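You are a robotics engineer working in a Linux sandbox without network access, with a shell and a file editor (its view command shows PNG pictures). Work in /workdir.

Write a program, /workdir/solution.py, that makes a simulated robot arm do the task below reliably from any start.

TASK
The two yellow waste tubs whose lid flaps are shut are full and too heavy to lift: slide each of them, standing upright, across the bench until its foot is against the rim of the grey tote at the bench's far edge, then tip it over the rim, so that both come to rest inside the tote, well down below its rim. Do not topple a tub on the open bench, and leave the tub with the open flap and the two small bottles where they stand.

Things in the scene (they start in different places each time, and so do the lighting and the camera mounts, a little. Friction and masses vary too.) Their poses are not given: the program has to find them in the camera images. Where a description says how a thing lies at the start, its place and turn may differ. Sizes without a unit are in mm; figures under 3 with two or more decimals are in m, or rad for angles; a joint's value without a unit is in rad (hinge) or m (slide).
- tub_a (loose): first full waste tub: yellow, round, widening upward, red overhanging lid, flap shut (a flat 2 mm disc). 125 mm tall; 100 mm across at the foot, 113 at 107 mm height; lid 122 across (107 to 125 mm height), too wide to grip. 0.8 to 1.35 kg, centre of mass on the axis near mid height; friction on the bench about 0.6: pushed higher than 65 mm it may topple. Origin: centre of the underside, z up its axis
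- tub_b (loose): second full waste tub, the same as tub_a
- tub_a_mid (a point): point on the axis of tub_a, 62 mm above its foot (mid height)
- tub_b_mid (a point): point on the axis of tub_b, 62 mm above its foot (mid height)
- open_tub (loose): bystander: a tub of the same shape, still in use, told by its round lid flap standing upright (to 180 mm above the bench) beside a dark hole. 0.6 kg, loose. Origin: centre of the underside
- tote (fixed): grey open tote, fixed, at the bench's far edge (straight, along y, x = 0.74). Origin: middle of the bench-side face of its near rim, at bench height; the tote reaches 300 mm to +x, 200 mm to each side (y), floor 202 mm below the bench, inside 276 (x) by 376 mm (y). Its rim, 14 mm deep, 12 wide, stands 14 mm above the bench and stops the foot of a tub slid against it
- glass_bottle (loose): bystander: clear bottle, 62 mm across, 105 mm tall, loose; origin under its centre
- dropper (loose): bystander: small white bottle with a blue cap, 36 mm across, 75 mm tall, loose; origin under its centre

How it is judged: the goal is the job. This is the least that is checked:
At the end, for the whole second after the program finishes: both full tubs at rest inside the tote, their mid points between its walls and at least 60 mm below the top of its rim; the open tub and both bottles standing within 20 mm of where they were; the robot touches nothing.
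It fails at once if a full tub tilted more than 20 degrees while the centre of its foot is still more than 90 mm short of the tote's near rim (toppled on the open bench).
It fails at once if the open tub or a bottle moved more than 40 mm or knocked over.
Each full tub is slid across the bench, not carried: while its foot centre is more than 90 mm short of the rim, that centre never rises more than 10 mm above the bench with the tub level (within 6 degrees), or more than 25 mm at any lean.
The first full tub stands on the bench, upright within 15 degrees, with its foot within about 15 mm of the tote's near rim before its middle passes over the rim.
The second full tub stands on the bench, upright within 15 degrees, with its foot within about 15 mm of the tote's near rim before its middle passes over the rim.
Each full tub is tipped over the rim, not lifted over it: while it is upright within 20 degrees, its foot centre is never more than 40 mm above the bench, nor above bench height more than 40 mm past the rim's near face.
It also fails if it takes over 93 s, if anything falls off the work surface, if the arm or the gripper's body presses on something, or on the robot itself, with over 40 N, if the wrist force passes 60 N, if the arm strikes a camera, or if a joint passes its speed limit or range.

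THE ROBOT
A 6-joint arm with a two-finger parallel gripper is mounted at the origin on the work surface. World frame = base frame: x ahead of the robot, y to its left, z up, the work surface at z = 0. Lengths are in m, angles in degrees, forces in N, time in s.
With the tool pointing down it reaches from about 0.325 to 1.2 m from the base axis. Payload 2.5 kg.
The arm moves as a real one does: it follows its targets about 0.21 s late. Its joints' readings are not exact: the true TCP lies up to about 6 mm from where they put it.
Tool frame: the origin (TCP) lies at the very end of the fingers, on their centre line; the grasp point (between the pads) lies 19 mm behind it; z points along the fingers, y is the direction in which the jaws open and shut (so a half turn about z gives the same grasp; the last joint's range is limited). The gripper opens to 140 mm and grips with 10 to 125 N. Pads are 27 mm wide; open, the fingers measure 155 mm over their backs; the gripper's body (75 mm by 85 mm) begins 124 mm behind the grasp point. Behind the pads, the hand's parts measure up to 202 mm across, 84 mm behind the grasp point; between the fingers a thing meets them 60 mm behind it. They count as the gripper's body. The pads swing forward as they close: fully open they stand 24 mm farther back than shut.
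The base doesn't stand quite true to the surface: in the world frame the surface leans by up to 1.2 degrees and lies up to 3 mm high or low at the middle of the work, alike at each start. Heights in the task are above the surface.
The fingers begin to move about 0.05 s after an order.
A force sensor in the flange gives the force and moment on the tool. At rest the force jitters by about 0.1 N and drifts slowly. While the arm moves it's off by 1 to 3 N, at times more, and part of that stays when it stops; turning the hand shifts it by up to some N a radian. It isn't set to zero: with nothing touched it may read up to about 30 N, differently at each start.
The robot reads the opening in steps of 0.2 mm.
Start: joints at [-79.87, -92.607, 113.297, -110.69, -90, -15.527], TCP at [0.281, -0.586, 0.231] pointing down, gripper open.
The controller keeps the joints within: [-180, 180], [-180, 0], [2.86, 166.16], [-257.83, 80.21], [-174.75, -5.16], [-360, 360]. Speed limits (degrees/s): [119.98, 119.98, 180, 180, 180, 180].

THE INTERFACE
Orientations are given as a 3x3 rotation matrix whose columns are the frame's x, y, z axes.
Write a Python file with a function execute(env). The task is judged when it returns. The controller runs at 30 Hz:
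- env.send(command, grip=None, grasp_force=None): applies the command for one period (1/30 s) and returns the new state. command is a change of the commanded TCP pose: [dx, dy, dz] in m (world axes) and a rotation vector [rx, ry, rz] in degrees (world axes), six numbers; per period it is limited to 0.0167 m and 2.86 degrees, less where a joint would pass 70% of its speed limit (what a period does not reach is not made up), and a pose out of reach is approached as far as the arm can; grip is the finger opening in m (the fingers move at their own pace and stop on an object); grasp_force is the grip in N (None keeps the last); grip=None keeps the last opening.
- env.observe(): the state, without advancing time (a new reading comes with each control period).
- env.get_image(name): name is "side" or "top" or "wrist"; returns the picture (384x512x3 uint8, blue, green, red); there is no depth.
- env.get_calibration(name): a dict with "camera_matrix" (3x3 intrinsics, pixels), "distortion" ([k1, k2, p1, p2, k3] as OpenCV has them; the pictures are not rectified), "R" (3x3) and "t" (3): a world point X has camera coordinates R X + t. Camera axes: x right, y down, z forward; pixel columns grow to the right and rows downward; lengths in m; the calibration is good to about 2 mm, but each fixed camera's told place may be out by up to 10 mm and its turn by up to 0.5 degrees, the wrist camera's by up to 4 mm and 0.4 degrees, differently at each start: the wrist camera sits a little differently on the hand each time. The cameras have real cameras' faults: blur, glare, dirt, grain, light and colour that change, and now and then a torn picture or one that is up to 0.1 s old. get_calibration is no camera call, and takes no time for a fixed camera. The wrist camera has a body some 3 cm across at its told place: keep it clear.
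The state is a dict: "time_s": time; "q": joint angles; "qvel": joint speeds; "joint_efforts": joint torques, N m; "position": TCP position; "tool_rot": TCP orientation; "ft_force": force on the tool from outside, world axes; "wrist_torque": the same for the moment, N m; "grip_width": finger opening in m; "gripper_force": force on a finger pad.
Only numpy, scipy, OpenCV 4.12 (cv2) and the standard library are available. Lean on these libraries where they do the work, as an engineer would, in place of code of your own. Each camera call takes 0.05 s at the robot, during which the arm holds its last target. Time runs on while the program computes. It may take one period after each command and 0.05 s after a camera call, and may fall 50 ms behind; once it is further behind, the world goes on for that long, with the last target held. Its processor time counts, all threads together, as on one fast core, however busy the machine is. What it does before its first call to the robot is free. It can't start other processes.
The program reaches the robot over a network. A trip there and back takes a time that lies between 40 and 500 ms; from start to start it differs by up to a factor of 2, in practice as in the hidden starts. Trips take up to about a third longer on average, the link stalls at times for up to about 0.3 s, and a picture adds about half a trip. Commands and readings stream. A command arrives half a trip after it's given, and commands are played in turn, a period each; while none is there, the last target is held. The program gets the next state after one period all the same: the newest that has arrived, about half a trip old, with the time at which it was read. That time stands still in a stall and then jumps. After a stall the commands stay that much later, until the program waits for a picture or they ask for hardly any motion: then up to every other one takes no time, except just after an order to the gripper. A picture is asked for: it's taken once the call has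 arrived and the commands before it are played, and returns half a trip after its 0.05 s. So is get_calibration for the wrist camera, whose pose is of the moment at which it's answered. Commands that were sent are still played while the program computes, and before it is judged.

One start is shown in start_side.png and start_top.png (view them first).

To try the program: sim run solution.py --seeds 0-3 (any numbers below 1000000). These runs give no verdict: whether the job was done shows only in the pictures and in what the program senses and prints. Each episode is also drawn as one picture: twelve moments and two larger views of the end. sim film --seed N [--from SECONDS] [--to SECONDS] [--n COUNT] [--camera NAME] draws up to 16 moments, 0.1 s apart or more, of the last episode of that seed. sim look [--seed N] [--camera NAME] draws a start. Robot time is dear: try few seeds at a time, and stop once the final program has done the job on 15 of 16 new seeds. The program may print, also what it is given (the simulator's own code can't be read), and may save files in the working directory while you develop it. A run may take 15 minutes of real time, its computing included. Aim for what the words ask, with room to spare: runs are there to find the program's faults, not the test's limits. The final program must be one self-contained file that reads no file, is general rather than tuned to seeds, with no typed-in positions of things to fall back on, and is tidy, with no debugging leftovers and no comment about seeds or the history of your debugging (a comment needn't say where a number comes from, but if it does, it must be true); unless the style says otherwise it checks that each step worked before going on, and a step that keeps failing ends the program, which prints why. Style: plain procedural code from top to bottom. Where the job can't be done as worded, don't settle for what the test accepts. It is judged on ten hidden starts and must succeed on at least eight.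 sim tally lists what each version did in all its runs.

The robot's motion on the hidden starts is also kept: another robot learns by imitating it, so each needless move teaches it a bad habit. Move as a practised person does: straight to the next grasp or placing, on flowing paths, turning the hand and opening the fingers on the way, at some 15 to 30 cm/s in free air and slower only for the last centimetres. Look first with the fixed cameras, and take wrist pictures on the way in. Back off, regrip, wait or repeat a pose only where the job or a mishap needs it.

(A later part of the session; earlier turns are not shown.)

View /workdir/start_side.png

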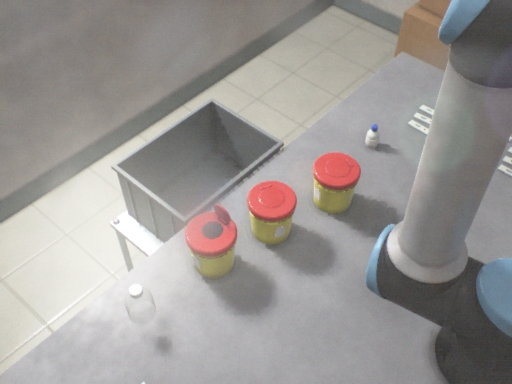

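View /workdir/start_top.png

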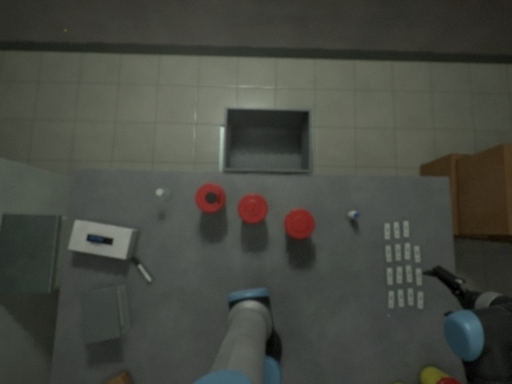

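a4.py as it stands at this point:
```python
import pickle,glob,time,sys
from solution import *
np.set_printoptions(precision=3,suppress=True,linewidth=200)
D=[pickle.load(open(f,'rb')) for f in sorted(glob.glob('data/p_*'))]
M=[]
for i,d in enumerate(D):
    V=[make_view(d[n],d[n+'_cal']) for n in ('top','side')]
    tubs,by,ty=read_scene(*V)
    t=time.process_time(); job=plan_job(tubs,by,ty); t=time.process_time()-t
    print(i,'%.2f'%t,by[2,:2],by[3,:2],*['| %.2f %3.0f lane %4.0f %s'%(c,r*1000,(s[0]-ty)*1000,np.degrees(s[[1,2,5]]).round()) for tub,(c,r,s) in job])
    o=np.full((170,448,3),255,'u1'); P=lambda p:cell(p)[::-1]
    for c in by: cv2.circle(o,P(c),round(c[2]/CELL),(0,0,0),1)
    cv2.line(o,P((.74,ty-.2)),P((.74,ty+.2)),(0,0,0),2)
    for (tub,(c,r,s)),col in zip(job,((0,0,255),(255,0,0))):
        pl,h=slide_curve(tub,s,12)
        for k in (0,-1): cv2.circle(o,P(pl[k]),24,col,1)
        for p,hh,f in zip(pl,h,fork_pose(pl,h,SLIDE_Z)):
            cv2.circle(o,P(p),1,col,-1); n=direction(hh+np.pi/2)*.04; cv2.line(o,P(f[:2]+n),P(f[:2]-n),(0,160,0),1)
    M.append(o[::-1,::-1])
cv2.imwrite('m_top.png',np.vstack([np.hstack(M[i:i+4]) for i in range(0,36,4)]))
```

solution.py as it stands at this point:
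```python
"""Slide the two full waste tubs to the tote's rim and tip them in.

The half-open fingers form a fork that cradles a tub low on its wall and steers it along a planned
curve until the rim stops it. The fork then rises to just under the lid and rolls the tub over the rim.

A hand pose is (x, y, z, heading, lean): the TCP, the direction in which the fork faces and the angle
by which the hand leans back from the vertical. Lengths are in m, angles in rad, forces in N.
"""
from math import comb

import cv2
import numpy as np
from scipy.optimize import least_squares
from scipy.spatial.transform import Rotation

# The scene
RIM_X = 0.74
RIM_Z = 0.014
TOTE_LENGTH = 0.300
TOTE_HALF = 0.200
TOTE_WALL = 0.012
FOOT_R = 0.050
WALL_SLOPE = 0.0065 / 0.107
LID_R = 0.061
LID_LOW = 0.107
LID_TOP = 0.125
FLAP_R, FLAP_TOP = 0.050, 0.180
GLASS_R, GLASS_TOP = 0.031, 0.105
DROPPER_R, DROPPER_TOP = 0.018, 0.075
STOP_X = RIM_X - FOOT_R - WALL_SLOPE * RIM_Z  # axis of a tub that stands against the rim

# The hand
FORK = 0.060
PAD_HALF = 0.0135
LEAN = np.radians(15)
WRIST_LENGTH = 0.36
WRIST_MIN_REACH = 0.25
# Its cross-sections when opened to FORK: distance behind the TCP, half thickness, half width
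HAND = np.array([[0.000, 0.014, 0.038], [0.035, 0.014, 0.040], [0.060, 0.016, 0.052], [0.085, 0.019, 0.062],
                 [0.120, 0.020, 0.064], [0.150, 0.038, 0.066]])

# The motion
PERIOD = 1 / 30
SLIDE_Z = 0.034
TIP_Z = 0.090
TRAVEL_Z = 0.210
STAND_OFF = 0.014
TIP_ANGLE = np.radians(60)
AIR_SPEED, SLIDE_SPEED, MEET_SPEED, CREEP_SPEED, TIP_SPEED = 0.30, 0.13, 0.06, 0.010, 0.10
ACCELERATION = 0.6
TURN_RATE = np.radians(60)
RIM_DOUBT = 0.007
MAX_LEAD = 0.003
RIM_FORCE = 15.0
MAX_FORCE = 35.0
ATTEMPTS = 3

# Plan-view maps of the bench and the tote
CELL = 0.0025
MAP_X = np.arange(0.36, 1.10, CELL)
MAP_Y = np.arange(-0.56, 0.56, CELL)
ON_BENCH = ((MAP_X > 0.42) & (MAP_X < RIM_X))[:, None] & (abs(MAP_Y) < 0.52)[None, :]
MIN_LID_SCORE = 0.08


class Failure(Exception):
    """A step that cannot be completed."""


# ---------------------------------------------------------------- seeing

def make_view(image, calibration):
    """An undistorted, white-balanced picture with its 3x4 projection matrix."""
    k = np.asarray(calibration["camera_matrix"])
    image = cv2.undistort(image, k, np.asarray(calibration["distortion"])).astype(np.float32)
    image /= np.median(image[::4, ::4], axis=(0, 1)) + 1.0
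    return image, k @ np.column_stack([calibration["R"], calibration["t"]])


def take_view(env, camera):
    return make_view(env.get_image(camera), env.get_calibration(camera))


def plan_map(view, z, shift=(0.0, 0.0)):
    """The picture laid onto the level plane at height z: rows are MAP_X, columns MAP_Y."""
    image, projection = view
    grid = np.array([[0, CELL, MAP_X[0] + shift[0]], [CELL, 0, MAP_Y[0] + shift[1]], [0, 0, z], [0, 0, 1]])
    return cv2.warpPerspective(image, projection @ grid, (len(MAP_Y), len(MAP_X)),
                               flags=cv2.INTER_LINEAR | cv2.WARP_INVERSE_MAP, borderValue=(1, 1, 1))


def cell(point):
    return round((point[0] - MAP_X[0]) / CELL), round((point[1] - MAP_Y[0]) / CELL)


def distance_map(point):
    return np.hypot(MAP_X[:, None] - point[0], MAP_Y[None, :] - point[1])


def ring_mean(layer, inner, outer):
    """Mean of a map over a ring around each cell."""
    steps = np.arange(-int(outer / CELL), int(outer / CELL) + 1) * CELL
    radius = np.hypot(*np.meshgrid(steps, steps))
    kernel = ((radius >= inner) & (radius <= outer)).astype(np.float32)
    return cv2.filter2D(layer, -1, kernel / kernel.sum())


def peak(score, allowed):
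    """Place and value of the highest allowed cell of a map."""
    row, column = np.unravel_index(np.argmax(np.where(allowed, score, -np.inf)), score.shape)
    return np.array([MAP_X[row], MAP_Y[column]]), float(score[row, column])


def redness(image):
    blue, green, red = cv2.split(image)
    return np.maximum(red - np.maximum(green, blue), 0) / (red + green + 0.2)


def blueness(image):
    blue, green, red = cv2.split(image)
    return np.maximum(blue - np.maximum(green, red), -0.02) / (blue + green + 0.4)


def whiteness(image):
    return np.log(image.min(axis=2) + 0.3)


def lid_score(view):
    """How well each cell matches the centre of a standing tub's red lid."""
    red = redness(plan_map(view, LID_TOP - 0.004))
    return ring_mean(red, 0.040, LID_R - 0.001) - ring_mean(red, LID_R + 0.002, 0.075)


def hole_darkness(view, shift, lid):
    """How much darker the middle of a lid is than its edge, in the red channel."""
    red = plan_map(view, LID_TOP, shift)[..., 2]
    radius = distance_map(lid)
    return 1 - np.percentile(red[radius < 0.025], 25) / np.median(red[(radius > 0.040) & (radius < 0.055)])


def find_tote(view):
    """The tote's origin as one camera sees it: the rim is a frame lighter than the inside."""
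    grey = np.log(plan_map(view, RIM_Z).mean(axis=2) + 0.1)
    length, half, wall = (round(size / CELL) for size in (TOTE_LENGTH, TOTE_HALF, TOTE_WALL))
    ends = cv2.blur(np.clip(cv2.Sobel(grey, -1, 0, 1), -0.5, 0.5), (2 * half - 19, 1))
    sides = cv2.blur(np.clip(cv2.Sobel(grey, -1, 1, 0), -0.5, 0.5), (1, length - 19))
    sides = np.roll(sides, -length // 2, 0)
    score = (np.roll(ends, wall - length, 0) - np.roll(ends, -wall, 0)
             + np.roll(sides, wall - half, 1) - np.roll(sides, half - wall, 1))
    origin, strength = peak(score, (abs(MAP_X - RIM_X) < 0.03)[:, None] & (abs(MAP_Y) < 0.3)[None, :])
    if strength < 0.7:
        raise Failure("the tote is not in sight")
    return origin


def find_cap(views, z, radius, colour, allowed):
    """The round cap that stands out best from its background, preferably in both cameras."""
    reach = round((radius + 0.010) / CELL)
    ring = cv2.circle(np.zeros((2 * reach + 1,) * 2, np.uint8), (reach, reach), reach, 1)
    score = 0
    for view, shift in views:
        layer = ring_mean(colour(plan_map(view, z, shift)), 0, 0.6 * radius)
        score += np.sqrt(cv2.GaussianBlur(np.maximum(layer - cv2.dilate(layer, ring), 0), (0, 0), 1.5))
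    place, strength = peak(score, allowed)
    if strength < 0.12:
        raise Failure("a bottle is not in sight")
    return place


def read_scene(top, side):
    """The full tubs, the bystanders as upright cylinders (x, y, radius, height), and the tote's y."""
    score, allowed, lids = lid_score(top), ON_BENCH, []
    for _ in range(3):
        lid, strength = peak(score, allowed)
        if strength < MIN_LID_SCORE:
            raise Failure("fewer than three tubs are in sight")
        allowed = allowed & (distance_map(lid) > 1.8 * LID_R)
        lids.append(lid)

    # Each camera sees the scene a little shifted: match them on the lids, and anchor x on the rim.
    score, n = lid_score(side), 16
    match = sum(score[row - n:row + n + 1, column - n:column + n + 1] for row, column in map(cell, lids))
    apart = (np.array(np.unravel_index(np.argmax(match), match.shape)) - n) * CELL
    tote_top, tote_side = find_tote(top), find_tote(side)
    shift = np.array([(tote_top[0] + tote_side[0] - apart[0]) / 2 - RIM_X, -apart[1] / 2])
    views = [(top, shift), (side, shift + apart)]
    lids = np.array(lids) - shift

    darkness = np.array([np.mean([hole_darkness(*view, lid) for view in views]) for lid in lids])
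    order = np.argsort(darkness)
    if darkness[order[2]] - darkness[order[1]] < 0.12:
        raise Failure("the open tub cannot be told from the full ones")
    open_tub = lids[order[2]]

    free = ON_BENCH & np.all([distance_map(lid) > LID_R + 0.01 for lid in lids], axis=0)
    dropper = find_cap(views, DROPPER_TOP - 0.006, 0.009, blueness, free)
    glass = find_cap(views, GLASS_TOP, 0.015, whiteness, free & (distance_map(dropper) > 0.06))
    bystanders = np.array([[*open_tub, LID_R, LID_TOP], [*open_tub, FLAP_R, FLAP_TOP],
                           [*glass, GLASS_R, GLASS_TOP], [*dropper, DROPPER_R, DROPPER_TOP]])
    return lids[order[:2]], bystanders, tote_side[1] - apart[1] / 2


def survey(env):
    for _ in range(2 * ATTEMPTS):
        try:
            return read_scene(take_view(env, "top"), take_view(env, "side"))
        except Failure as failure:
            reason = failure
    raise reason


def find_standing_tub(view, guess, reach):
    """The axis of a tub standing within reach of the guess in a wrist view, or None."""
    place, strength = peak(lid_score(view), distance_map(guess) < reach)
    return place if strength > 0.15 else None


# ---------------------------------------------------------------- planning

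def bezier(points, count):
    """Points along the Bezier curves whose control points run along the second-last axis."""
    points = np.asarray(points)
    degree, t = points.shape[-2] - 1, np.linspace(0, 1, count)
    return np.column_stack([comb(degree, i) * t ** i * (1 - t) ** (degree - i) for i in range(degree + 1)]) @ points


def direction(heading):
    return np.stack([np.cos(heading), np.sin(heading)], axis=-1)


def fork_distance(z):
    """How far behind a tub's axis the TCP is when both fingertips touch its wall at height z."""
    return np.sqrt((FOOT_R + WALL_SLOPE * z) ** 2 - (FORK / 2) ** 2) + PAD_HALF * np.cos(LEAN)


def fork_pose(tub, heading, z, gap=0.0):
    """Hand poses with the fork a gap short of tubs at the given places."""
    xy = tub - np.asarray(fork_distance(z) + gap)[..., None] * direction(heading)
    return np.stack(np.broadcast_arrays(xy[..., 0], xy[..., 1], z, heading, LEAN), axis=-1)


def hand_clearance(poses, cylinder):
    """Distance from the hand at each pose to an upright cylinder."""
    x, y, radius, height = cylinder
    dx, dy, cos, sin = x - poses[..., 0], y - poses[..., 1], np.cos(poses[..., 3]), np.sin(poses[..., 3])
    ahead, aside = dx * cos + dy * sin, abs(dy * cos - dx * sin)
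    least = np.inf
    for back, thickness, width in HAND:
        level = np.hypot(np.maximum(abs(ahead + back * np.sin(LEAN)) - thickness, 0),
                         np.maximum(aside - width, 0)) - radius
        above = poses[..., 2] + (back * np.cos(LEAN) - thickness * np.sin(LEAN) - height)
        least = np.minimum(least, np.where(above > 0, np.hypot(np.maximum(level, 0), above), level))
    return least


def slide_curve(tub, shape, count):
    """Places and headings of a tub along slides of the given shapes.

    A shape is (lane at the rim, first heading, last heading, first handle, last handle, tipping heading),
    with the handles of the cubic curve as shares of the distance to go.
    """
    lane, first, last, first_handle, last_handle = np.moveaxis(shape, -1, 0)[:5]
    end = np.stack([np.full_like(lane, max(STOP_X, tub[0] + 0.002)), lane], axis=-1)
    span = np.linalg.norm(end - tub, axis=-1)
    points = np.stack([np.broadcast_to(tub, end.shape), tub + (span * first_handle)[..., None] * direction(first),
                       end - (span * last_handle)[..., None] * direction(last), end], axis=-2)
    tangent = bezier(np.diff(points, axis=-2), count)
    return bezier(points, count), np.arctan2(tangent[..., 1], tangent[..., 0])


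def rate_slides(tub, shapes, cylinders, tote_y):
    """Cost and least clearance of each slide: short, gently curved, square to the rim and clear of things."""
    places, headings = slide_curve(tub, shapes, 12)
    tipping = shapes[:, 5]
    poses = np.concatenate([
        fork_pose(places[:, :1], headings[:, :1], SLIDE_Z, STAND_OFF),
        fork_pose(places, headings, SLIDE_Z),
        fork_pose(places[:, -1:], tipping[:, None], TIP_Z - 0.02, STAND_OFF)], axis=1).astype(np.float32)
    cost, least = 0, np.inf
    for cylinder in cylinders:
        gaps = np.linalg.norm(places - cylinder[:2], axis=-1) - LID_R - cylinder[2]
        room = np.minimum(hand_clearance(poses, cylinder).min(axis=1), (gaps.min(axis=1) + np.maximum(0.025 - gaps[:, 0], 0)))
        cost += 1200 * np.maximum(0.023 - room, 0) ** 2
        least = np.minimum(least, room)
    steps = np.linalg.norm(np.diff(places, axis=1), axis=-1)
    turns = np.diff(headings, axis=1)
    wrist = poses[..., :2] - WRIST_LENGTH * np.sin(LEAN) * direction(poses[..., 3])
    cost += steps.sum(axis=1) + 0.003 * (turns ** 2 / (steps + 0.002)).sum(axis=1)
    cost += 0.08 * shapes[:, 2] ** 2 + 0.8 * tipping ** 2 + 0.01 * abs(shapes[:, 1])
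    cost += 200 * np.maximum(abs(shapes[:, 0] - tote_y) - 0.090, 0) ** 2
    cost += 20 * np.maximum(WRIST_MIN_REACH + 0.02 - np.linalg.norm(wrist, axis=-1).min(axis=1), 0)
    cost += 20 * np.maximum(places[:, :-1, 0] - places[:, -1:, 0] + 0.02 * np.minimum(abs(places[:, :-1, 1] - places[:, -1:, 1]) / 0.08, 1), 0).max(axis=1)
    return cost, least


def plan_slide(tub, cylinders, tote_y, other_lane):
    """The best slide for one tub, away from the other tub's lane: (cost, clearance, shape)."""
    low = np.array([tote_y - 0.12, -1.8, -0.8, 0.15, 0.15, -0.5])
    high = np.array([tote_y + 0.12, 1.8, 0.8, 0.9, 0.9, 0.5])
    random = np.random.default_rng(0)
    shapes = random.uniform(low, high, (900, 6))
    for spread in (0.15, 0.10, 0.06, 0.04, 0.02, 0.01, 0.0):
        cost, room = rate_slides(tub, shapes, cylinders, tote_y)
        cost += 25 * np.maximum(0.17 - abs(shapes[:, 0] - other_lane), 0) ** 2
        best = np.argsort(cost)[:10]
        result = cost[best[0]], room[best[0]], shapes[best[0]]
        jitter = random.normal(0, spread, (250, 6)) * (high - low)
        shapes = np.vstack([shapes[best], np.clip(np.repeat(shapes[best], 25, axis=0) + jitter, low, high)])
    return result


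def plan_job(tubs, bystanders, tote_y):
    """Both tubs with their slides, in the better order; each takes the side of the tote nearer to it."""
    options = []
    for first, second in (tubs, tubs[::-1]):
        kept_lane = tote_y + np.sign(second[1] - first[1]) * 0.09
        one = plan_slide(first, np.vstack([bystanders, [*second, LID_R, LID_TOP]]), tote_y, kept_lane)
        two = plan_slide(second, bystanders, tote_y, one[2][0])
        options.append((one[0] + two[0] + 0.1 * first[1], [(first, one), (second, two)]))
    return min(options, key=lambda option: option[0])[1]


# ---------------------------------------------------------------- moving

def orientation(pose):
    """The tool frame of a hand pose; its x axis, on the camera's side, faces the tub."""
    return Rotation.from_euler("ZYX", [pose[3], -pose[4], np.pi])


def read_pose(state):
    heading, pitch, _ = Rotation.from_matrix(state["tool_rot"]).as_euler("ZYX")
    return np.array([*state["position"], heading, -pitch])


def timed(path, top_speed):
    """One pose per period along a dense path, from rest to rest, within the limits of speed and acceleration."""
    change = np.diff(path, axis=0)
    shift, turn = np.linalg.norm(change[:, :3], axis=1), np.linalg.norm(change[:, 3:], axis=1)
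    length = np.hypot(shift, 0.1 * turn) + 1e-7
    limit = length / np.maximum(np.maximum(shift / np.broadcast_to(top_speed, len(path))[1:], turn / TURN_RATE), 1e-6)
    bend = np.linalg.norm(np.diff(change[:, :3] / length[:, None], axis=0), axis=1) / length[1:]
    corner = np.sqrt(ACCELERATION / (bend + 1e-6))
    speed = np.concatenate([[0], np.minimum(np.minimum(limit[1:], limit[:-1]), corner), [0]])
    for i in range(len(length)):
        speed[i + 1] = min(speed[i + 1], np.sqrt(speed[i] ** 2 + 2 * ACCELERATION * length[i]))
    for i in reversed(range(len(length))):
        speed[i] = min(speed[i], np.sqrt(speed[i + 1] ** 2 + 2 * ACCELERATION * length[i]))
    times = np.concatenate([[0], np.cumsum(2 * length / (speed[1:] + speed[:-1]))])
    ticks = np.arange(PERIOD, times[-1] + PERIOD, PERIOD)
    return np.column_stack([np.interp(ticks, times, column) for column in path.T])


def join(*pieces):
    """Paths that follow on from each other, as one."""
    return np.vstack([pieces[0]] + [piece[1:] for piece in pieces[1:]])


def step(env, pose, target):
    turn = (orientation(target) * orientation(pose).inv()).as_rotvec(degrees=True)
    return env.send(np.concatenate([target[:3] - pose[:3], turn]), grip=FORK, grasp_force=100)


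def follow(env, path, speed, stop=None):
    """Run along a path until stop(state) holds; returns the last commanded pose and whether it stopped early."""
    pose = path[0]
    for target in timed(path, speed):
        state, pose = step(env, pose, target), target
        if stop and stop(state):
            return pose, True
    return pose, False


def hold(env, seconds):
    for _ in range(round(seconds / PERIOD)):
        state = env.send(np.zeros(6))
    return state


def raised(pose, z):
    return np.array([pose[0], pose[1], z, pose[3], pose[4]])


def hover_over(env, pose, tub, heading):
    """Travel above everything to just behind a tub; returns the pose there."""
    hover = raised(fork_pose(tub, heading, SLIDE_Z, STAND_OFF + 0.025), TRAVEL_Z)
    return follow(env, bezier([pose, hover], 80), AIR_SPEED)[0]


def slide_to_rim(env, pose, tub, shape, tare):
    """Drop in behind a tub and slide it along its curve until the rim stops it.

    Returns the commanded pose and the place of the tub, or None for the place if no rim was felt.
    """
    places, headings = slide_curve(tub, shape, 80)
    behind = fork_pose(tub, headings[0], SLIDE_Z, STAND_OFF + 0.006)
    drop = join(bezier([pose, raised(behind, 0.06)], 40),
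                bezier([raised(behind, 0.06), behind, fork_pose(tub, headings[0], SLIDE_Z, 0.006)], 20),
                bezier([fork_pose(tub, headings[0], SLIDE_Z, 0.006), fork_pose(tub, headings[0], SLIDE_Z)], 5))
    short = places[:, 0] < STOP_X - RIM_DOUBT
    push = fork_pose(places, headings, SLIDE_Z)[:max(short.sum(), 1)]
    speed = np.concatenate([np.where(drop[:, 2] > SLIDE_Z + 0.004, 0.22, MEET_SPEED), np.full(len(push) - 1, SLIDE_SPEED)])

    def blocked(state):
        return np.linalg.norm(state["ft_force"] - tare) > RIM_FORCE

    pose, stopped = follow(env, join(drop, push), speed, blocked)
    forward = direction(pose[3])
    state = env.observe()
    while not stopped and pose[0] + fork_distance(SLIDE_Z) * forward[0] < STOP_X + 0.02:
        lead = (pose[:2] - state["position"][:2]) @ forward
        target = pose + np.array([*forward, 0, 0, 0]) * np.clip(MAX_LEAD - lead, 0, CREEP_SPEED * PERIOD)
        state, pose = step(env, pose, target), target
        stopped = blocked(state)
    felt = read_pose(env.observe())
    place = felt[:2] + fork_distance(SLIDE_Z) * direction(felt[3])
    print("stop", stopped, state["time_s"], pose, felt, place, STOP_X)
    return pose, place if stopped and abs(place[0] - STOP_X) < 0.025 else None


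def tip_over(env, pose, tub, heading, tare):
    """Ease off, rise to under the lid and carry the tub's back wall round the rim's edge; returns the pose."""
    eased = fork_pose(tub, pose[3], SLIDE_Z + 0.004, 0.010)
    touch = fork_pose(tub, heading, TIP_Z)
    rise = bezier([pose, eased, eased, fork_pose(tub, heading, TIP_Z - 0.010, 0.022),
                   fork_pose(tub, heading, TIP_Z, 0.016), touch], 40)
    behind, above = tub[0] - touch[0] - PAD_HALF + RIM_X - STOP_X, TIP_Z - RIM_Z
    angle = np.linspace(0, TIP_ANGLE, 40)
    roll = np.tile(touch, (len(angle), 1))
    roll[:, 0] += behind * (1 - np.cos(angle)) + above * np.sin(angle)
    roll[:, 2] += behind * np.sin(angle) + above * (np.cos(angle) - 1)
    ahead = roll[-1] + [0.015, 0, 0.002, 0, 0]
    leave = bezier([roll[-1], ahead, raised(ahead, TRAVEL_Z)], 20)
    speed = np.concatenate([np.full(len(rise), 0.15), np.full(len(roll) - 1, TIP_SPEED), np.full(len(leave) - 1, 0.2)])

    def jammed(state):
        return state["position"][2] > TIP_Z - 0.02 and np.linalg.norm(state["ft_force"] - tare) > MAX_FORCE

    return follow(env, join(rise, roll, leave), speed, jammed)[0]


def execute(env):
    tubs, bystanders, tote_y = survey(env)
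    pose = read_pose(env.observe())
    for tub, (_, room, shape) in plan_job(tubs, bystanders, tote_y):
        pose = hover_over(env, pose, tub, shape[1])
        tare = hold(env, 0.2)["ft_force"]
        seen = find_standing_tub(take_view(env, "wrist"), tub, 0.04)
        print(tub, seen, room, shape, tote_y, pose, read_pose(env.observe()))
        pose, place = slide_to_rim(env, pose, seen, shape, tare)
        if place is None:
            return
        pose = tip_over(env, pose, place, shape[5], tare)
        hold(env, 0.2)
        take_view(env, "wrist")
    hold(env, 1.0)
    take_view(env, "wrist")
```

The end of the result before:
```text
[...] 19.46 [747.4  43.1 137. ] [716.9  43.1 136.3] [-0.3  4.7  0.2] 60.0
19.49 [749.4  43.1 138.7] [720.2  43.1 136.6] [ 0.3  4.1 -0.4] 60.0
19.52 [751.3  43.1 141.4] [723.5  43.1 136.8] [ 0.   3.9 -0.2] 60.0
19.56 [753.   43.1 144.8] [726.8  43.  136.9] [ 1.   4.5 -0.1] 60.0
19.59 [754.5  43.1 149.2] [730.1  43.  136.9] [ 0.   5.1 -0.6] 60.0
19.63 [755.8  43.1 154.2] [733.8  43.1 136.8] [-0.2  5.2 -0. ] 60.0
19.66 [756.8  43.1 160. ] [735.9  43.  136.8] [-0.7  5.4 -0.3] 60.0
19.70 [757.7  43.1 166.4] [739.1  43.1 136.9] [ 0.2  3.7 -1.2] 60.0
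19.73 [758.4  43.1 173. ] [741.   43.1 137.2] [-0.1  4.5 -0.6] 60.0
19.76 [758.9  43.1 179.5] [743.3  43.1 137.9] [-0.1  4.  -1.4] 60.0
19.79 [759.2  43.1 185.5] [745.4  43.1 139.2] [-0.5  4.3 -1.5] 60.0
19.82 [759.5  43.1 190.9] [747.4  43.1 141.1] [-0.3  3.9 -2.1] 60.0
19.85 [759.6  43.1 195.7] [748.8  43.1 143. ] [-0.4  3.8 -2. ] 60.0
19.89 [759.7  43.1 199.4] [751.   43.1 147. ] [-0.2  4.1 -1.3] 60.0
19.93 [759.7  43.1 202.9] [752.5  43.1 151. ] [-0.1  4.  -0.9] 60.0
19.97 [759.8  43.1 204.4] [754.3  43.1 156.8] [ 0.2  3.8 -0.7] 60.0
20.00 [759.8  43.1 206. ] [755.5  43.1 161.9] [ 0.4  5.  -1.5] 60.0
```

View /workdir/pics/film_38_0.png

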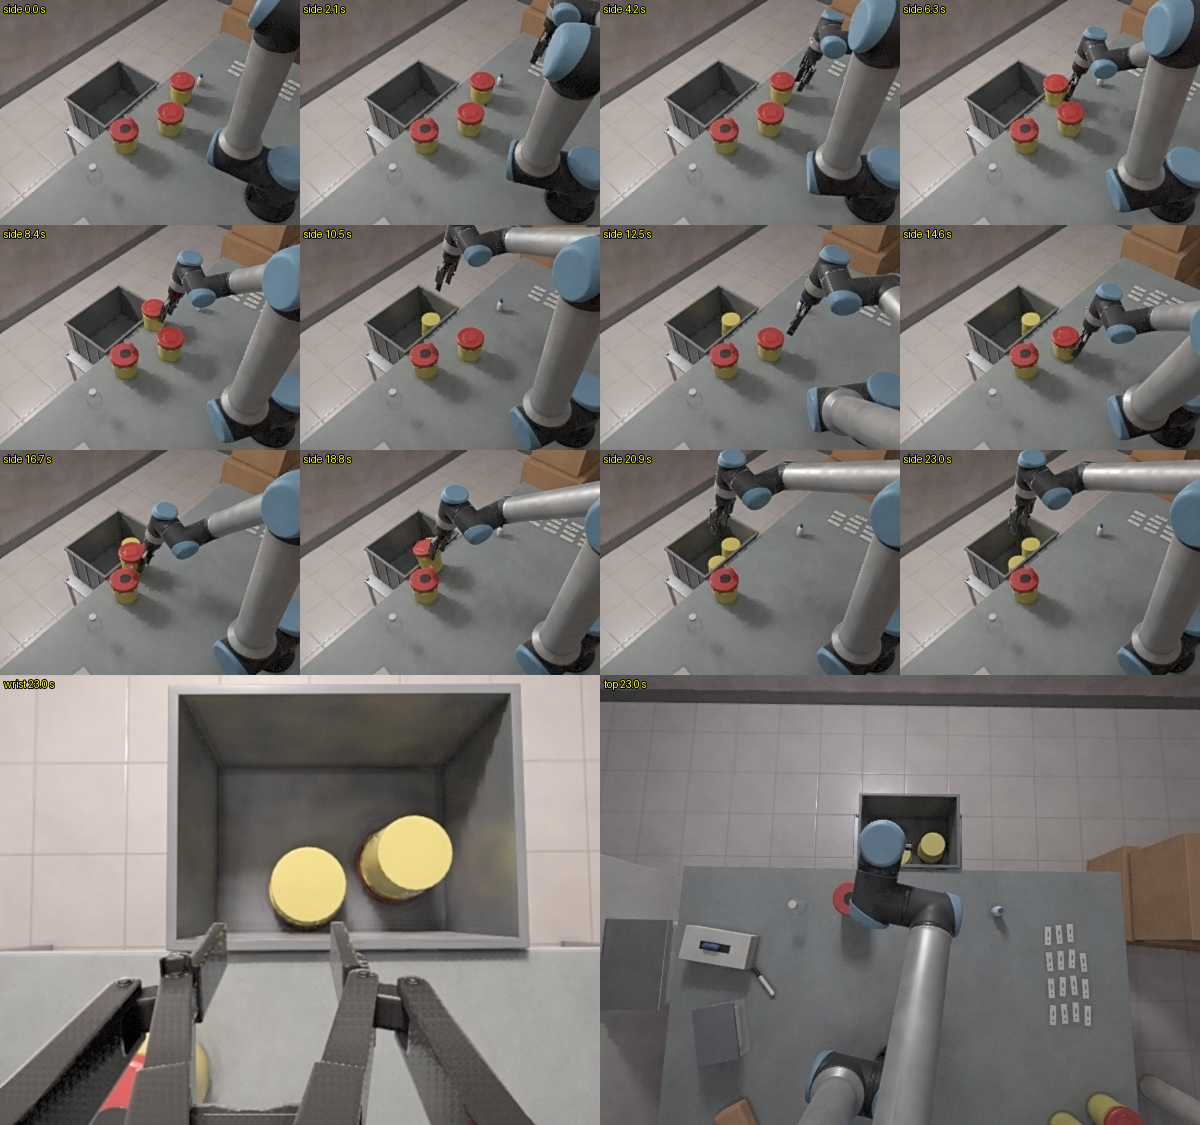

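```bash
cd /workdir; python - <<'E'
s=open('solution.py').read()
s=s.replace("from scipy.optimize import least_squares\n","")
s=s.replace("LID_LOW = 0.107\n","")
a=s.index("# The motion"); b=s.index("# Plan-view maps")
s=s[:a]+'''# The motion
PERIOD = 1 / 30
SLIDE_Z = 0.034
TIP_Z = 0.090
TRAVEL_Z = 0.210
STAND_OFF = 0.017  # gap to the tub when the fork comes down behind it
TIP_ANGLE = np.radians(60)  # well past the tub's balance on the rim
AIR_SPEED, NEAR_SPEED, SLIDE_SPEED, TIP_SPEED, MEET_SPEED, CREEP_SPEED = 0.30, 0.20, 0.13, 0.10, 0.06, 0.010
ACCELERATION = 0.6
TURN_RATE = np.radians(60)
CREEP_X = STOP_X - 0.009  # from here on the tub may meet the rim at any moment
MAX_LEAD = 0.0026  # of the command over the arm while creeping: this bounds the force at the rim
MAX_FORCE = 25.0
ATTEMPTS = 3

'''+s[b:]
s=s.replace("MIN_LID_SCORE = 0.08\n","MIN_LID_SCORE = 0.08\nMIN_TUB_AREA = 0.004\n")
a=s.index("def find_standing_tub"); b=s.index("# ---------------------------------------------------------------- planning")
s=s[:a]+'''def find_standing_tub(env, guess, reach):
    """The axis of the tub that the wrist camera sees standing within reach of the guess."""
    for _ in range(ATTEMPTS):
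        place, strength = peak(lid_score(take_view(env, "wrist")), distance_map(guess) < reach)
        if strength > MIN_LID_SCORE:
            return place
    raise Failure("the wrist camera finds no standing tub where one should be")


def look_into_tote(env, tote_y):
    """Area and centre of all that is yellow or red in the tote."""
    blue, _, red = cv2.split(cv2.blur(plan_map(take_view(env, "wrist"), IN_TOTE_Z), (3, 3)))
    inside = (abs(MAP_X - RIM_X - TOTE_LENGTH / 2) < TOTE_LENGTH / 2)[:, None] & (abs(MAP_Y - tote_y) < TOTE_HALF)
    coloured = inside & (red - blue > 0.25 * (red + blue + 0.2))
    rows, columns = np.nonzero(cv2.morphologyEx(coloured.astype(np.uint8), cv2.MORPH_OPEN, np.ones((7, 7))))
    if len(rows) == 0:
        return 0.0, np.zeros(2)
    return len(rows) * CELL ** 2, np.array([MAP_X[rows].mean(), MAP_Y[columns].mean()])


'''+s[b:]
s=s.replace("FOOT_R = 0.050","IN_TOTE_Z = -0.110  # about the height of a tub that rests in the tote\nFOOT_R = 0.050")
s=s.replace("max(STOP_X, tub[0] + 0.002)","max(CREEP_X, tub[0] + 0.02)")
a=s.index("def rate_slides"); b=s.index("def plan_slide")
s=s[:a]+'''def rate_slides(tub, shapes, cylinders, tote_y):
    """Cost and least clearance of each slide: short, gently curved, square to the rim and clear of things."""
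    lane, first, last, _, _, tipping = shapes.T
    places, headings = slide_curve(tub, shapes, 12)
    poses = np.concatenate([
        fork_pose(places[:, :1], headings[:, :1], SLIDE_Z, STAND_OFF),
        fork_pose(places, headings, SLIDE_Z),
        fork_pose(places[:, -1:], tipping[:, None], TIP_Z - 0.02, 0.004)], axis=1).astype(np.float32)
    cost, least = 0, np.inf
    for cylinder in cylinders:
        gaps = np.linalg.norm(places - cylinder[:2], axis=-1) - LID_R - cylinder[2]
        gaps += np.maximum(WANTED_ROOM - gaps[:, :1], 0)  # a tub that starts close need only come no closer
        room = np.minimum(hand_clearance(poses, cylinder).min(axis=1), gaps.min(axis=1))
        cost += 1200 * np.maximum(WANTED_ROOM - room, 0) ** 2
        least = np.minimum(least, room)

    steps = np.linalg.norm(np.diff(places, axis=1), axis=-1)
    cost += steps.sum(axis=1) + 0.003 * (np.diff(headings, axis=1) ** 2 / (steps + 0.002)).sum(axis=1)
    cost += 0.01 * abs(first) + 0.08 * last ** 2 + 0.8 * tipping ** 2
    near_wall = abs(lane - tote_y) - 0.090
    wrist = poses[..., :2] - WRIST_LENGTH * np.sin(LEAN) * direction(poses[..., 3])
    near_base = WRIST_MIN_REACH - np.linalg.norm(wrist, axis=-1).min(axis=1)
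    near_edge = (places[..., 0] - places[:, -1:, 0] + np.minimum(abs(places[..., 1] - lane[:, None]) / 6, 0.015)).max(axis=1)
    cost += 200 * np.maximum(near_wall, 0) ** 2 + 20 * np.maximum(near_base, 0) + 20 * np.maximum(near_edge, 0)
    return cost, least


'''+s[b:]
s=s.replace("WRIST_MIN_REACH = 0.25","WRIST_MIN_REACH = 0.27\nWANTED_ROOM = 0.023")
s=s.replace("cost += 25 * np.maximum(0.17","cost += 40 * np.maximum(0.17")
a=s.index("def plan_job"); b=s.index("# ---------------------------------------------------------------- moving")
s=s[:a]+'''def plan_first(tub, other, bystanders, tote_y):
    """The slide of a tub while the other still stands on the bench; the other's side of the tote is kept free."""
    kept_lane = tote_y + np.sign(other[1] - tub[1]) * 0.09
    return plan_slide(tub, np.vstack([bystanders, [*other, LID_R, LID_TOP]]), tote_y, kept_lane)


def choose_order(tubs, bystanders, tote_y, hand):
    """The tubs in the order that gives the better slides and the shorter way for the hand."""
    costs = []
    for first, second in (tubs, tubs[::-1]):
        cost, _, shape = plan_first(first, second, bystanders, tote_y)
        costs.append(cost + plan_slide(second, bystanders, tote_y, shape[0])[0] + 0.15 * np.linalg.norm(first - hand))
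    return tubs if costs[0] <= costs[1] else tubs[::-1]


'''+s[b:]
s=s[:s.index("def hover_over")]+'''def hover_over(env, pose, tub, heading):
    """Travel above everything to just behind a tub; returns the pose and the unloaded force reading there."""
    hover = raised(fork_pose(tub, heading, SLIDE_Z, STAND_OFF + 0.02), TRAVEL_Z)
    follow(env, bezier([pose, hover], 80), AIR_SPEED)
    return hover, hold(env, 0.2)["ft_force"]


def withdraw(env, pose):
    """After a mishap, draw the fork back and up; returns the pose at which the arm has settled."""
    back = pose - 0.015 * np.array([*direction(pose[3]), 0, 0, 0])
    follow(env, bezier([pose, back, back, raised(back, TRAVEL_Z)], 40), NEAR_SPEED)
    return read_pose(hold(env, 1.0))


def cradled_tub(pose):
    """Where a tub stands that sits in the low fork."""
    return pose[..., :2] + fork_distance(SLIDE_Z) * direction(pose[..., 3])


def slide_to_rim(env, pose, tub, shape, tare):
    """Come down behind a tub and slide it along its curve; returns the pose and whether the rim stopped it."""
    places, headings = slide_curve(tub, shape, 80)
    behind, near, touch = (fork_pose(tub, headings[0], SLIDE_Z, gap) for gap in (STAND_OFF, 0.005, 0.0))
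    drop = join(bezier([pose, raised(behind, 0.06)], 40), bezier([raised(behind, 0.06), behind, near], 20),
                bezier([near, touch], 5))
    path = join(drop, fork_pose(places, headings, SLIDE_Z))
    speed = np.full(len(path), SLIDE_SPEED)
    speed[:len(drop)] = np.where(drop[:, 2] > SLIDE_Z + 0.004, NEAR_SPEED, MEET_SPEED)
    short_of_rim = (cradled_tub(path)[:, 0] < CREEP_X + 1e-4) | (path[:, 2] > SLIDE_Z + 0.004)
    loads = []

    def blocked(state):
        loads.append((tare - state["ft_force"])[:2] @ direction(read_pose(state)[3]))
        return np.linalg.norm(state["ft_force"] - tare) > MAX_FORCE

    pose, stopped = follow(env, path[short_of_rim], speed[short_of_rim], blocked)
    if stopped:
        return pose, False

    # The rim is hard and the arm answers late, so feel for it with the command never far ahead of the arm.
    rim_load = np.clip(np.percentile(loads, 90) + 5, 11, 18)
    forward = np.array([*direction(pose[3] / 2), 0, 0, 0])
    state = env.observe()
    deadline = state["time_s"] + 8
    while cradled_tub(pose)[0] < STOP_X + 0.015 and state["time_s"] < deadline:
        lead = (pose - read_pose(state)) @ forward
        if (tare - state["ft_force"])[:2] @ forward[:2] > rim_load:
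            print("rim", state["time_s"], rim_load, cradled_tub(read_pose(state)) - [STOP_X, places[-1, 1]], pose[3])
            step(env, pose, pose - lead * forward)
            return pose - lead * forward, True
        target = pose + np.clip(MAX_LEAD - lead, 0, CREEP_SPEED * PERIOD) * forward
        state, pose = step(env, pose, target), target
    return pose, False


def tip_over(env, pose, heading, tare):
    """Ease off, rise to under the lid and carry the tub's back wall round the rim's edge.

    Returns the pose and whether the move ran through without a jam.
    """
    tub = cradled_tub(pose)
    eased = fork_pose(tub, pose[3], SLIDE_Z + 0.004, 0.008)
    touch = fork_pose(tub, heading, TIP_Z)
    rise = bezier([pose, eased, eased, fork_pose(tub, heading, TIP_Z - 0.010, 0.018),
                   fork_pose(tub, heading, TIP_Z, 0.014), touch], 40)
    behind, above = fork_distance(TIP_Z) - PAD_HALF + RIM_X - STOP_X, TIP_Z - RIM_Z
    angle = np.linspace(0, TIP_ANGLE, 40)
    roll = np.tile(touch, (len(angle), 1))
    roll[:, 0] += behind * (1 - np.cos(angle)) + above * np.sin(angle)
    roll[:, 2] += behind * np.sin(angle) + above * (np.cos(angle) - 1)
    ahead = roll[-1] + [0.012, 0, 0, 0, 0]
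    leave = bezier([roll[-1], ahead, raised(ahead, TRAVEL_Z)], 20)
    speed = np.repeat([SLIDE_SPEED, TIP_SPEED, NEAR_SPEED], [len(rise), len(roll) - 1, len(leave) - 1])

    def jammed(state):
        return state["position"][2] > TIP_Z - 0.02 and np.linalg.norm(state["ft_force"] - tare) > MAX_FORCE

    pose, stopped = follow(env, join(rise, roll, leave), speed, jammed)
    return pose, not stopped


# ---------------------------------------------------------------- the job

def confirm_drop(env, tote_y, area_before):
    """Area and centre of the tote's contents once they have grown by a tub, or None if they do not."""
    for _ in range(ATTEMPTS):
        hold(env, 0.2)
        area, centre = look_into_tote(env, tote_y)
        print("tote", area, centre)
        if area > area_before + MIN_TUB_AREA:
            return area, centre
    return None


def wait_for_rest(env, tote_y, contents):
    for _ in range(30):
        hold(env, 0.3)
        before, contents = contents, look_into_tote(env, tote_y)
        print("rest", contents)
        if np.linalg.norm(contents[1] - before[1]) < 0.001:
            return
    raise Failure("the tubs do not come to rest in the tote")


def dispose_of_tubs(env):
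    tubs, bystanders, tote_y = survey(env)
    pose = read_pose(env.observe())
    tubs = choose_order(tubs, bystanders, tote_y, pose[:2])
    contents = (0.0, None)
    for index in range(2):
        for _ in range(ATTEMPTS):
            if index == 0:
                _, room, shape = plan_first(tubs[0], tubs[1], bystanders, tote_y)
            else:
                _, room, shape = plan_slide(tubs[1], bystanders, tote_y, contents[1][1])
            if room < -0.005:
                raise Failure("there is no way to slide a tub to the tote without pushing a bystander")

            # The wrist camera corrects the fixed cameras' error, which is common to the whole scene.
            pose, tare = hover_over(env, pose, tubs[index], shape[1])
            error = find_standing_tub(env, tubs[index], 0.035) - tubs[index]
            print("plan", tubs[index], error, room, shape, tote_y)
            tubs += error
            bystanders[:, :2] += error
            tote_y += error[1]
            shape[0] += error[1]

            pose, done = slide_to_rim(env, pose, tubs[index], shape, tare)
            tubs[index] = cradled_tub(pose)
            if done:
                pose, done = tip_over(env, pose, shape[5], tare)
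            if not done:
                pose = withdraw(env, pose)
            elif grown := confirm_drop(env, tote_y, contents[0]):
                contents = grown
                break
            print(f"Tub {index + 1} is not in the tote yet: looking for it on the bench.")
            pose, _ = hover_over(env, pose, tubs[index], pose[3])
            tubs[index] = find_standing_tub(env, tubs[index], 0.08)
        else:
            raise Failure(f"tub {index + 1} did not go into the tote in {ATTEMPTS} attempts")
    wait_for_rest(env, tote_y, contents)


def execute(env):
    try:
        dispose_of_tubs(env)
        print("Both full tubs are in the tote.")
    except Failure as failure:
        print(f"Stopped: {failure}.")
'''
open('solution.py','w').write(s)
E
cat > a5.py <<'E'
import pickle,glob,time,sys
from solution import *
np.set_printoptions(precision=3,suppress=True,linewidth=200)
D=[pickle.load(open(f,'rb')) for f in sorted(glob.glob('data/p_*'))]
for i,d in enumerate(D):
    V=[make_view(d[n],d[n+'_cal']) for n in ('top','side')]
    tubs,by,ty=read_scene(*V)
    tubs=choose_order(tubs,by,ty,np.array([.28,-.586])); a=plan_first(*tubs,by,ty); b=plan_slide(tubs[1],by,ty,a[2][0])
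    print(i,tubs.ravel(),*['| %.2f %3.0f lane %4.0f %s'%(c,r*1000,(s[0]-ty)*1000,np.degrees(s[[1,2,5]]).round()) for (c,r,s) in (a,b)])
E
python a5.py; cat solution.py wrap.py > dev.py; sim run dev.py --seeds 1-4
```

```text
0 [ 0.596 -0.21   0.514 -0.015] | 0.17  23 lane  -93 [44. 24. -1.] | 0.19  29 lane   70 [21.  8.  0.]
1 [ 0.494 -0.006  0.511  0.249] | 0.24  23 lane  -58 [-25. -14.  -5.] | 0.30 106 lane   96 [-52. -21.   1.]
2 [0.562 0.037 0.577 0.235] | 0.29  22 lane  -30 [-42. -19.  -8.] | 0.32  28 lane  101 [-66. -25.   0.]
3 [ 0.51  -0.208  0.567  0.305] | 0.59  20 lane -115 [40. 35. 29.] | 0.57   9 lane   92 [-16. -41.  -1.]
4 [ 0.59  -0.174  0.535  0.304] | 0.17  22 lane  -97 [53. 17.  7.] | 0.54  21 lane  114 [-52. -32. -24.]
5 [ 0.535 -0.026  0.52  -0.264] | 0.23  43 lane   69 [46. 17.  0.] | 0.30  26 lane  -94 [52. 21.  0.]
6 [ 0.517  0.27   0.505 -0.025] | 0.29  29 lane   92 [-56. -21.  -0.] | 0.27  22 lane  -37 [ -2. -15.  -7.]
7 [ 0.554 -0.033  0.516  0.17 ] | 0.13  26 lane  -82 [ 0. -1. -0.] | 0.17 184 lane   91 [-8. -6. -0.]
8 [ 0.47  -0.029  0.525  0.191] | 0.21  98 lane  -79 [-0. -2.  0.] | 0.18 172 lane   91 [-19. -12.  -0.]
9 [ 0.571 -0.164  0.471  0.071] | 0.15  93 lane  -92 [35. 16.  1.] | 0.21  37 lane   79 [-0. -1.  0.]
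10 [ 0.531 -0.233  0.551  0.162] | 0.24  22 lane  -93 [50. 22. -3.] | 0.16  27 lane   92 [-29. -14.   0.]
11 [ 0.494 -0.006  0.544  0.244] | 0.22  42 lane  -72 [-29. -11.   1.] | 0.26  30 lane   93 [-60. -20.  -0.]
12 [ 0.572 -0.204  0.492  0.249] | 0.52  21 lane -110 [58. 35. 29.] | 0.23  29 lane   92 [-31. -12.   0.]
13 [0.577 0.045 0.555 0.285] | 0.22  23 lane  -52 [-59. -22.  -4.] | 0.31  37 lane   97 [-63. -23.  -0.]
14 [ 0.549 -0.284  0.496  0.014] | 0.31  26 lane  -93 [65. 23. -0.] | 0.22  48 lane   70 [28. 12.  0.]
15 [ 0.554  0.026  0.539 -0.159] | 0.22  22 lane   43 [24. 14.  8.] | 0.24 138 lane  -97 [41. 16. -0.]
16 [ 0.514 -0.211  0.516  0.324] | 0.23  21 lane  -97 [25. 16. 10.] | 0.50  21 lane  106 [-64. -27. -20.]
17 [ 0.602 -0.245  0.495  0.295] | 0.26  21 lane -100 [44. 39.  8.] | 0.51  21 lane  110 [-50. -31. -22.]
18 [ 0.645 -0.226  0.585  0.311] | 0.42  14 lane -106 [ 89.  40. -11.] | 0.60   8 lane   91 [-28. -41.   1.]
19 [ 0.505 -0.24   0.557  0.262] | 0.30  28 lane  -93 [54. 20.  0.] | 0.20  26 lane   93 [-51. -21.  -1.]
20 [ 0.576 -0.23   0.586  0.24 ] | 0.28  22 lane -101 [61. 30. 12.] | 0.29  22 lane  102 [-54. -27. -16.]
21 [ 0.485 -0.016  0.562  0.219] | 0.21  62 lane  -76 [-18.  -9.   0.] | 0.24  22 lane   92 [-21. -29.  -0.]
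22 [ 0.52  -0.018  0.632  0.215] | 0.17  31 lane  -75 [-12.  -7.   0.] | 0.18  82 lane   92 [-80. -32.   1.]
23 [ 0.605 -0.16   0.502 -0.043] | 0.10  22 lane  -94 [29. 17. -1.] | 0.21  24 lane   68 [24.  9. -1.]
24 [ 0.581 -0.239  0.506  0.049] | 0.21  49 lane  -93 [61. 25.  0.] | 0.18  22 lane   65 [-2. 10. -0.]
25 [ 0.61  -0.17   0.59   0.182] | 0.13  22 lane  -94 [36. 24. -8.] | 0.19  25 lane   93 [-64. -22.  -0.]
26 [0.54  0.012 0.497 0.202] | 0.24  22 lane  -67 [-30. -23.  -0.] | 0.28 103 lane   94 [-49. -18.  -0.]
27 [ 0.584 -0.154  0.639  0.226] | 0.12  25 lane  -91 [26. 13.  0.] | 0.39  16 lane  104 [-84. -36.  17.]
28 [ 0.55  -0.199  0.615  0.286] | 0.24  22 lane  -97 [49. 19. 12.] | 0.44  21 lane  110 [-83. -32. -22.]
29 [ 0.577 -0.199  0.502 -0.024] | 0.17  24 lane  -92 [49. 20. -0.] | 0.21  30 lane   69 [28. 12.  0.]
30 [0.562 0.014 0.525 0.201] | 0.23  22 lane  -66 [-30. -24.  -1.] | 0.26  57 lane   93 [-51. -17.   0.]
31 [ 0.561 -0.028  0.541  0.185] | 0.12  41 lane  -80 [-1. -1.  0.] | 0.15 133 lane   91 [-17.  -8.   0.]
32 [0.522 0.032 0.575 0.192] | 0.20  38 lane  -70 [-32. -14.  -0.] | 0.17 113 lane   93 [-41. -25.   0.]
33 [0.516 0.025 0.626 0.292] | 0.19  23 lane  -69 [-24. -12.   0.] | 0.27  22 lane   94 [-103.  -25.    0.]
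34 [ 0.541  0.01   0.561 -0.23 ] | 0.28  22 lane   25 [16. 15.  2.] | 0.35  78 lane -101 [61. 23.  1.]
35 [ 0.561 -0.303  0.516 -0.02 ] | 0.35  21 lane  -95 [ 44.  35. -11.] | 0.20  29 lane   66 [29. 12. -0.]
seed 1: ran (25.31 s, 0.28 s of it while the program computed)
  peaks (forces smoothed over 0.04 s; joint_speed as a share of its limit): {'wrist_N': 20.26, 'joint_speed': 0.41}
  printed:
    plan [ 0.51   -0.2075] [-0.005  -0.0025] 0.020222806596526668 [-0.0645  0.6928  0.6143  0.799   0.4913  0.5   ] 0.049999999999987
    rim 8.2 11.0 [0.0008 0.0034] 0.6142641865644273
    tote 0.0089 [ 0.8179 -0.0057]
    plan [0.5625 0.3025] [-0.0025  0.    ] 0.010793291258996657 [ 0.1364 -0.2247 -0.5307  0.9     0.4605  0.0112] 0.04749999999998711
    rim 20.1833 11.0 [ 0.0002 -0.0025] -0.5307336438835821
    tote 0.01928125 [0.8181 0.0634]
    rest (0.019231250000000002, array([0.8182, 0.0632]))
    Both full tubs are in the tote.
    data/r_1799221468136198877.pkl
seed 2: ran (15.52 s, 0.27 s of it while the program computed)
  peaks (forces smoothed over 0.04 s; joint_speed as a share of its limit): {'wrist_N': 27.16, 'joint_speed': 0.4}
  printed:
    plan [0.5625 0.0375] [-0.0025 -0.0025] 0.022041600581039576 [-0.0523 -0.7378 -0.3379  0.5947  0.2166 -0.1473] -0.02250000000001162
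    rim 8.5167 11.0 [ 0.0007 -0.0017] -0.33787415599579923
    tote 0.0031750000000000003 [ 0.7988 -0.056 ]
    tote 0.00318125 [ 0.7995 -0.0578]
    tote 0.0031875000000000002 [ 0.7999 -0.0584]
    Tub 1 is not in the tote yet: looking for it on the bench.
    Stopped: the wrist camera finds no standing tub where one should be.
    data/r_1799221462006642423.pkl
seed 3: ran (26.52 s, 0.28 s of it while the program computed)
  peaks (forces smoothed over 0.04 s; joint_speed as a share of its limit): {'wrist_N': 25.02, 'joint_speed': 0.41}
  printed:
    plan [ 0.4937 -0.0063] [0.0013 0.0087] 0.022631032317285502 [-0.0941 -0.4403 -0.2415  0.3504  0.2123 -0.0838] -0.0362500000000113
    rim 8.325 11.0 [ 0.0001 -0.0011] -0.24153058877640632
    tote 0.00950625 [ 0.8592 -0.0795]
    plan [0.5125 0.2575] [-0.005  -0.0025] 0.10580018516386615 [ 0.0687 -0.9571 -0.3541  0.3582  0.2535 -0.    ] -0.027500000000011567
    rim 19.4583 11.0 [-0.0006 -0.0015] -0.3540858415294554
    tote 0.0040375 [ 0.8687 -0.0518]
    tote 0.00875625 [ 0.8588 -0.0656]
    tote 0.00878125 [ 0.8588 -0.0656]
    Tub 2 is not in the tote yet: looking for it on the bench.
    Stopped: the wrist camera finds no standing tub where one should be.
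    data/r_1799221472820236958.pkl
seed 4: ran (15.39 s, 0.27 s of it while the program computed)
  peaks (forces smoothed over 0.04 s; joint_speed as a share of its limit): {'wrist_N': 19.27, 'joint_speed': 0.4}
  printed:
    plan [ 0.59   -0.1738] [ 0.005  -0.0038] 0.022303383195422567 [-0.0906  0.9216  0.2961  0.5307  0.1979  0.1172] 0.006249999999987797
    rim 8.1917 11.0 [0.0015 0.0018] 0.2961399677590862
    tote 0.0039562500000000006 [ 0.8506 -0.0949]
    tote 0.00398125 [ 0.851  -0.0947]
    tote 0.0038625 [ 0.8507 -0.0955]
    Tub 1 is not in the tote yet: looking for it on the bench.
    Stopped: the wrist camera finds no standing tub where one should be.
    data/r_1799221461328466333.pkl
seed 1 drawn, picture: /workdir/pics/film_42_1.png
seed 2 drawn, picture: /workdir/pics/film_42_2.png
seed 3 drawn, picture: /workdir/pics/film_42_3.png
seed 4 drawn, picture: /workdir/pics/film_42_4.png
4 run
```

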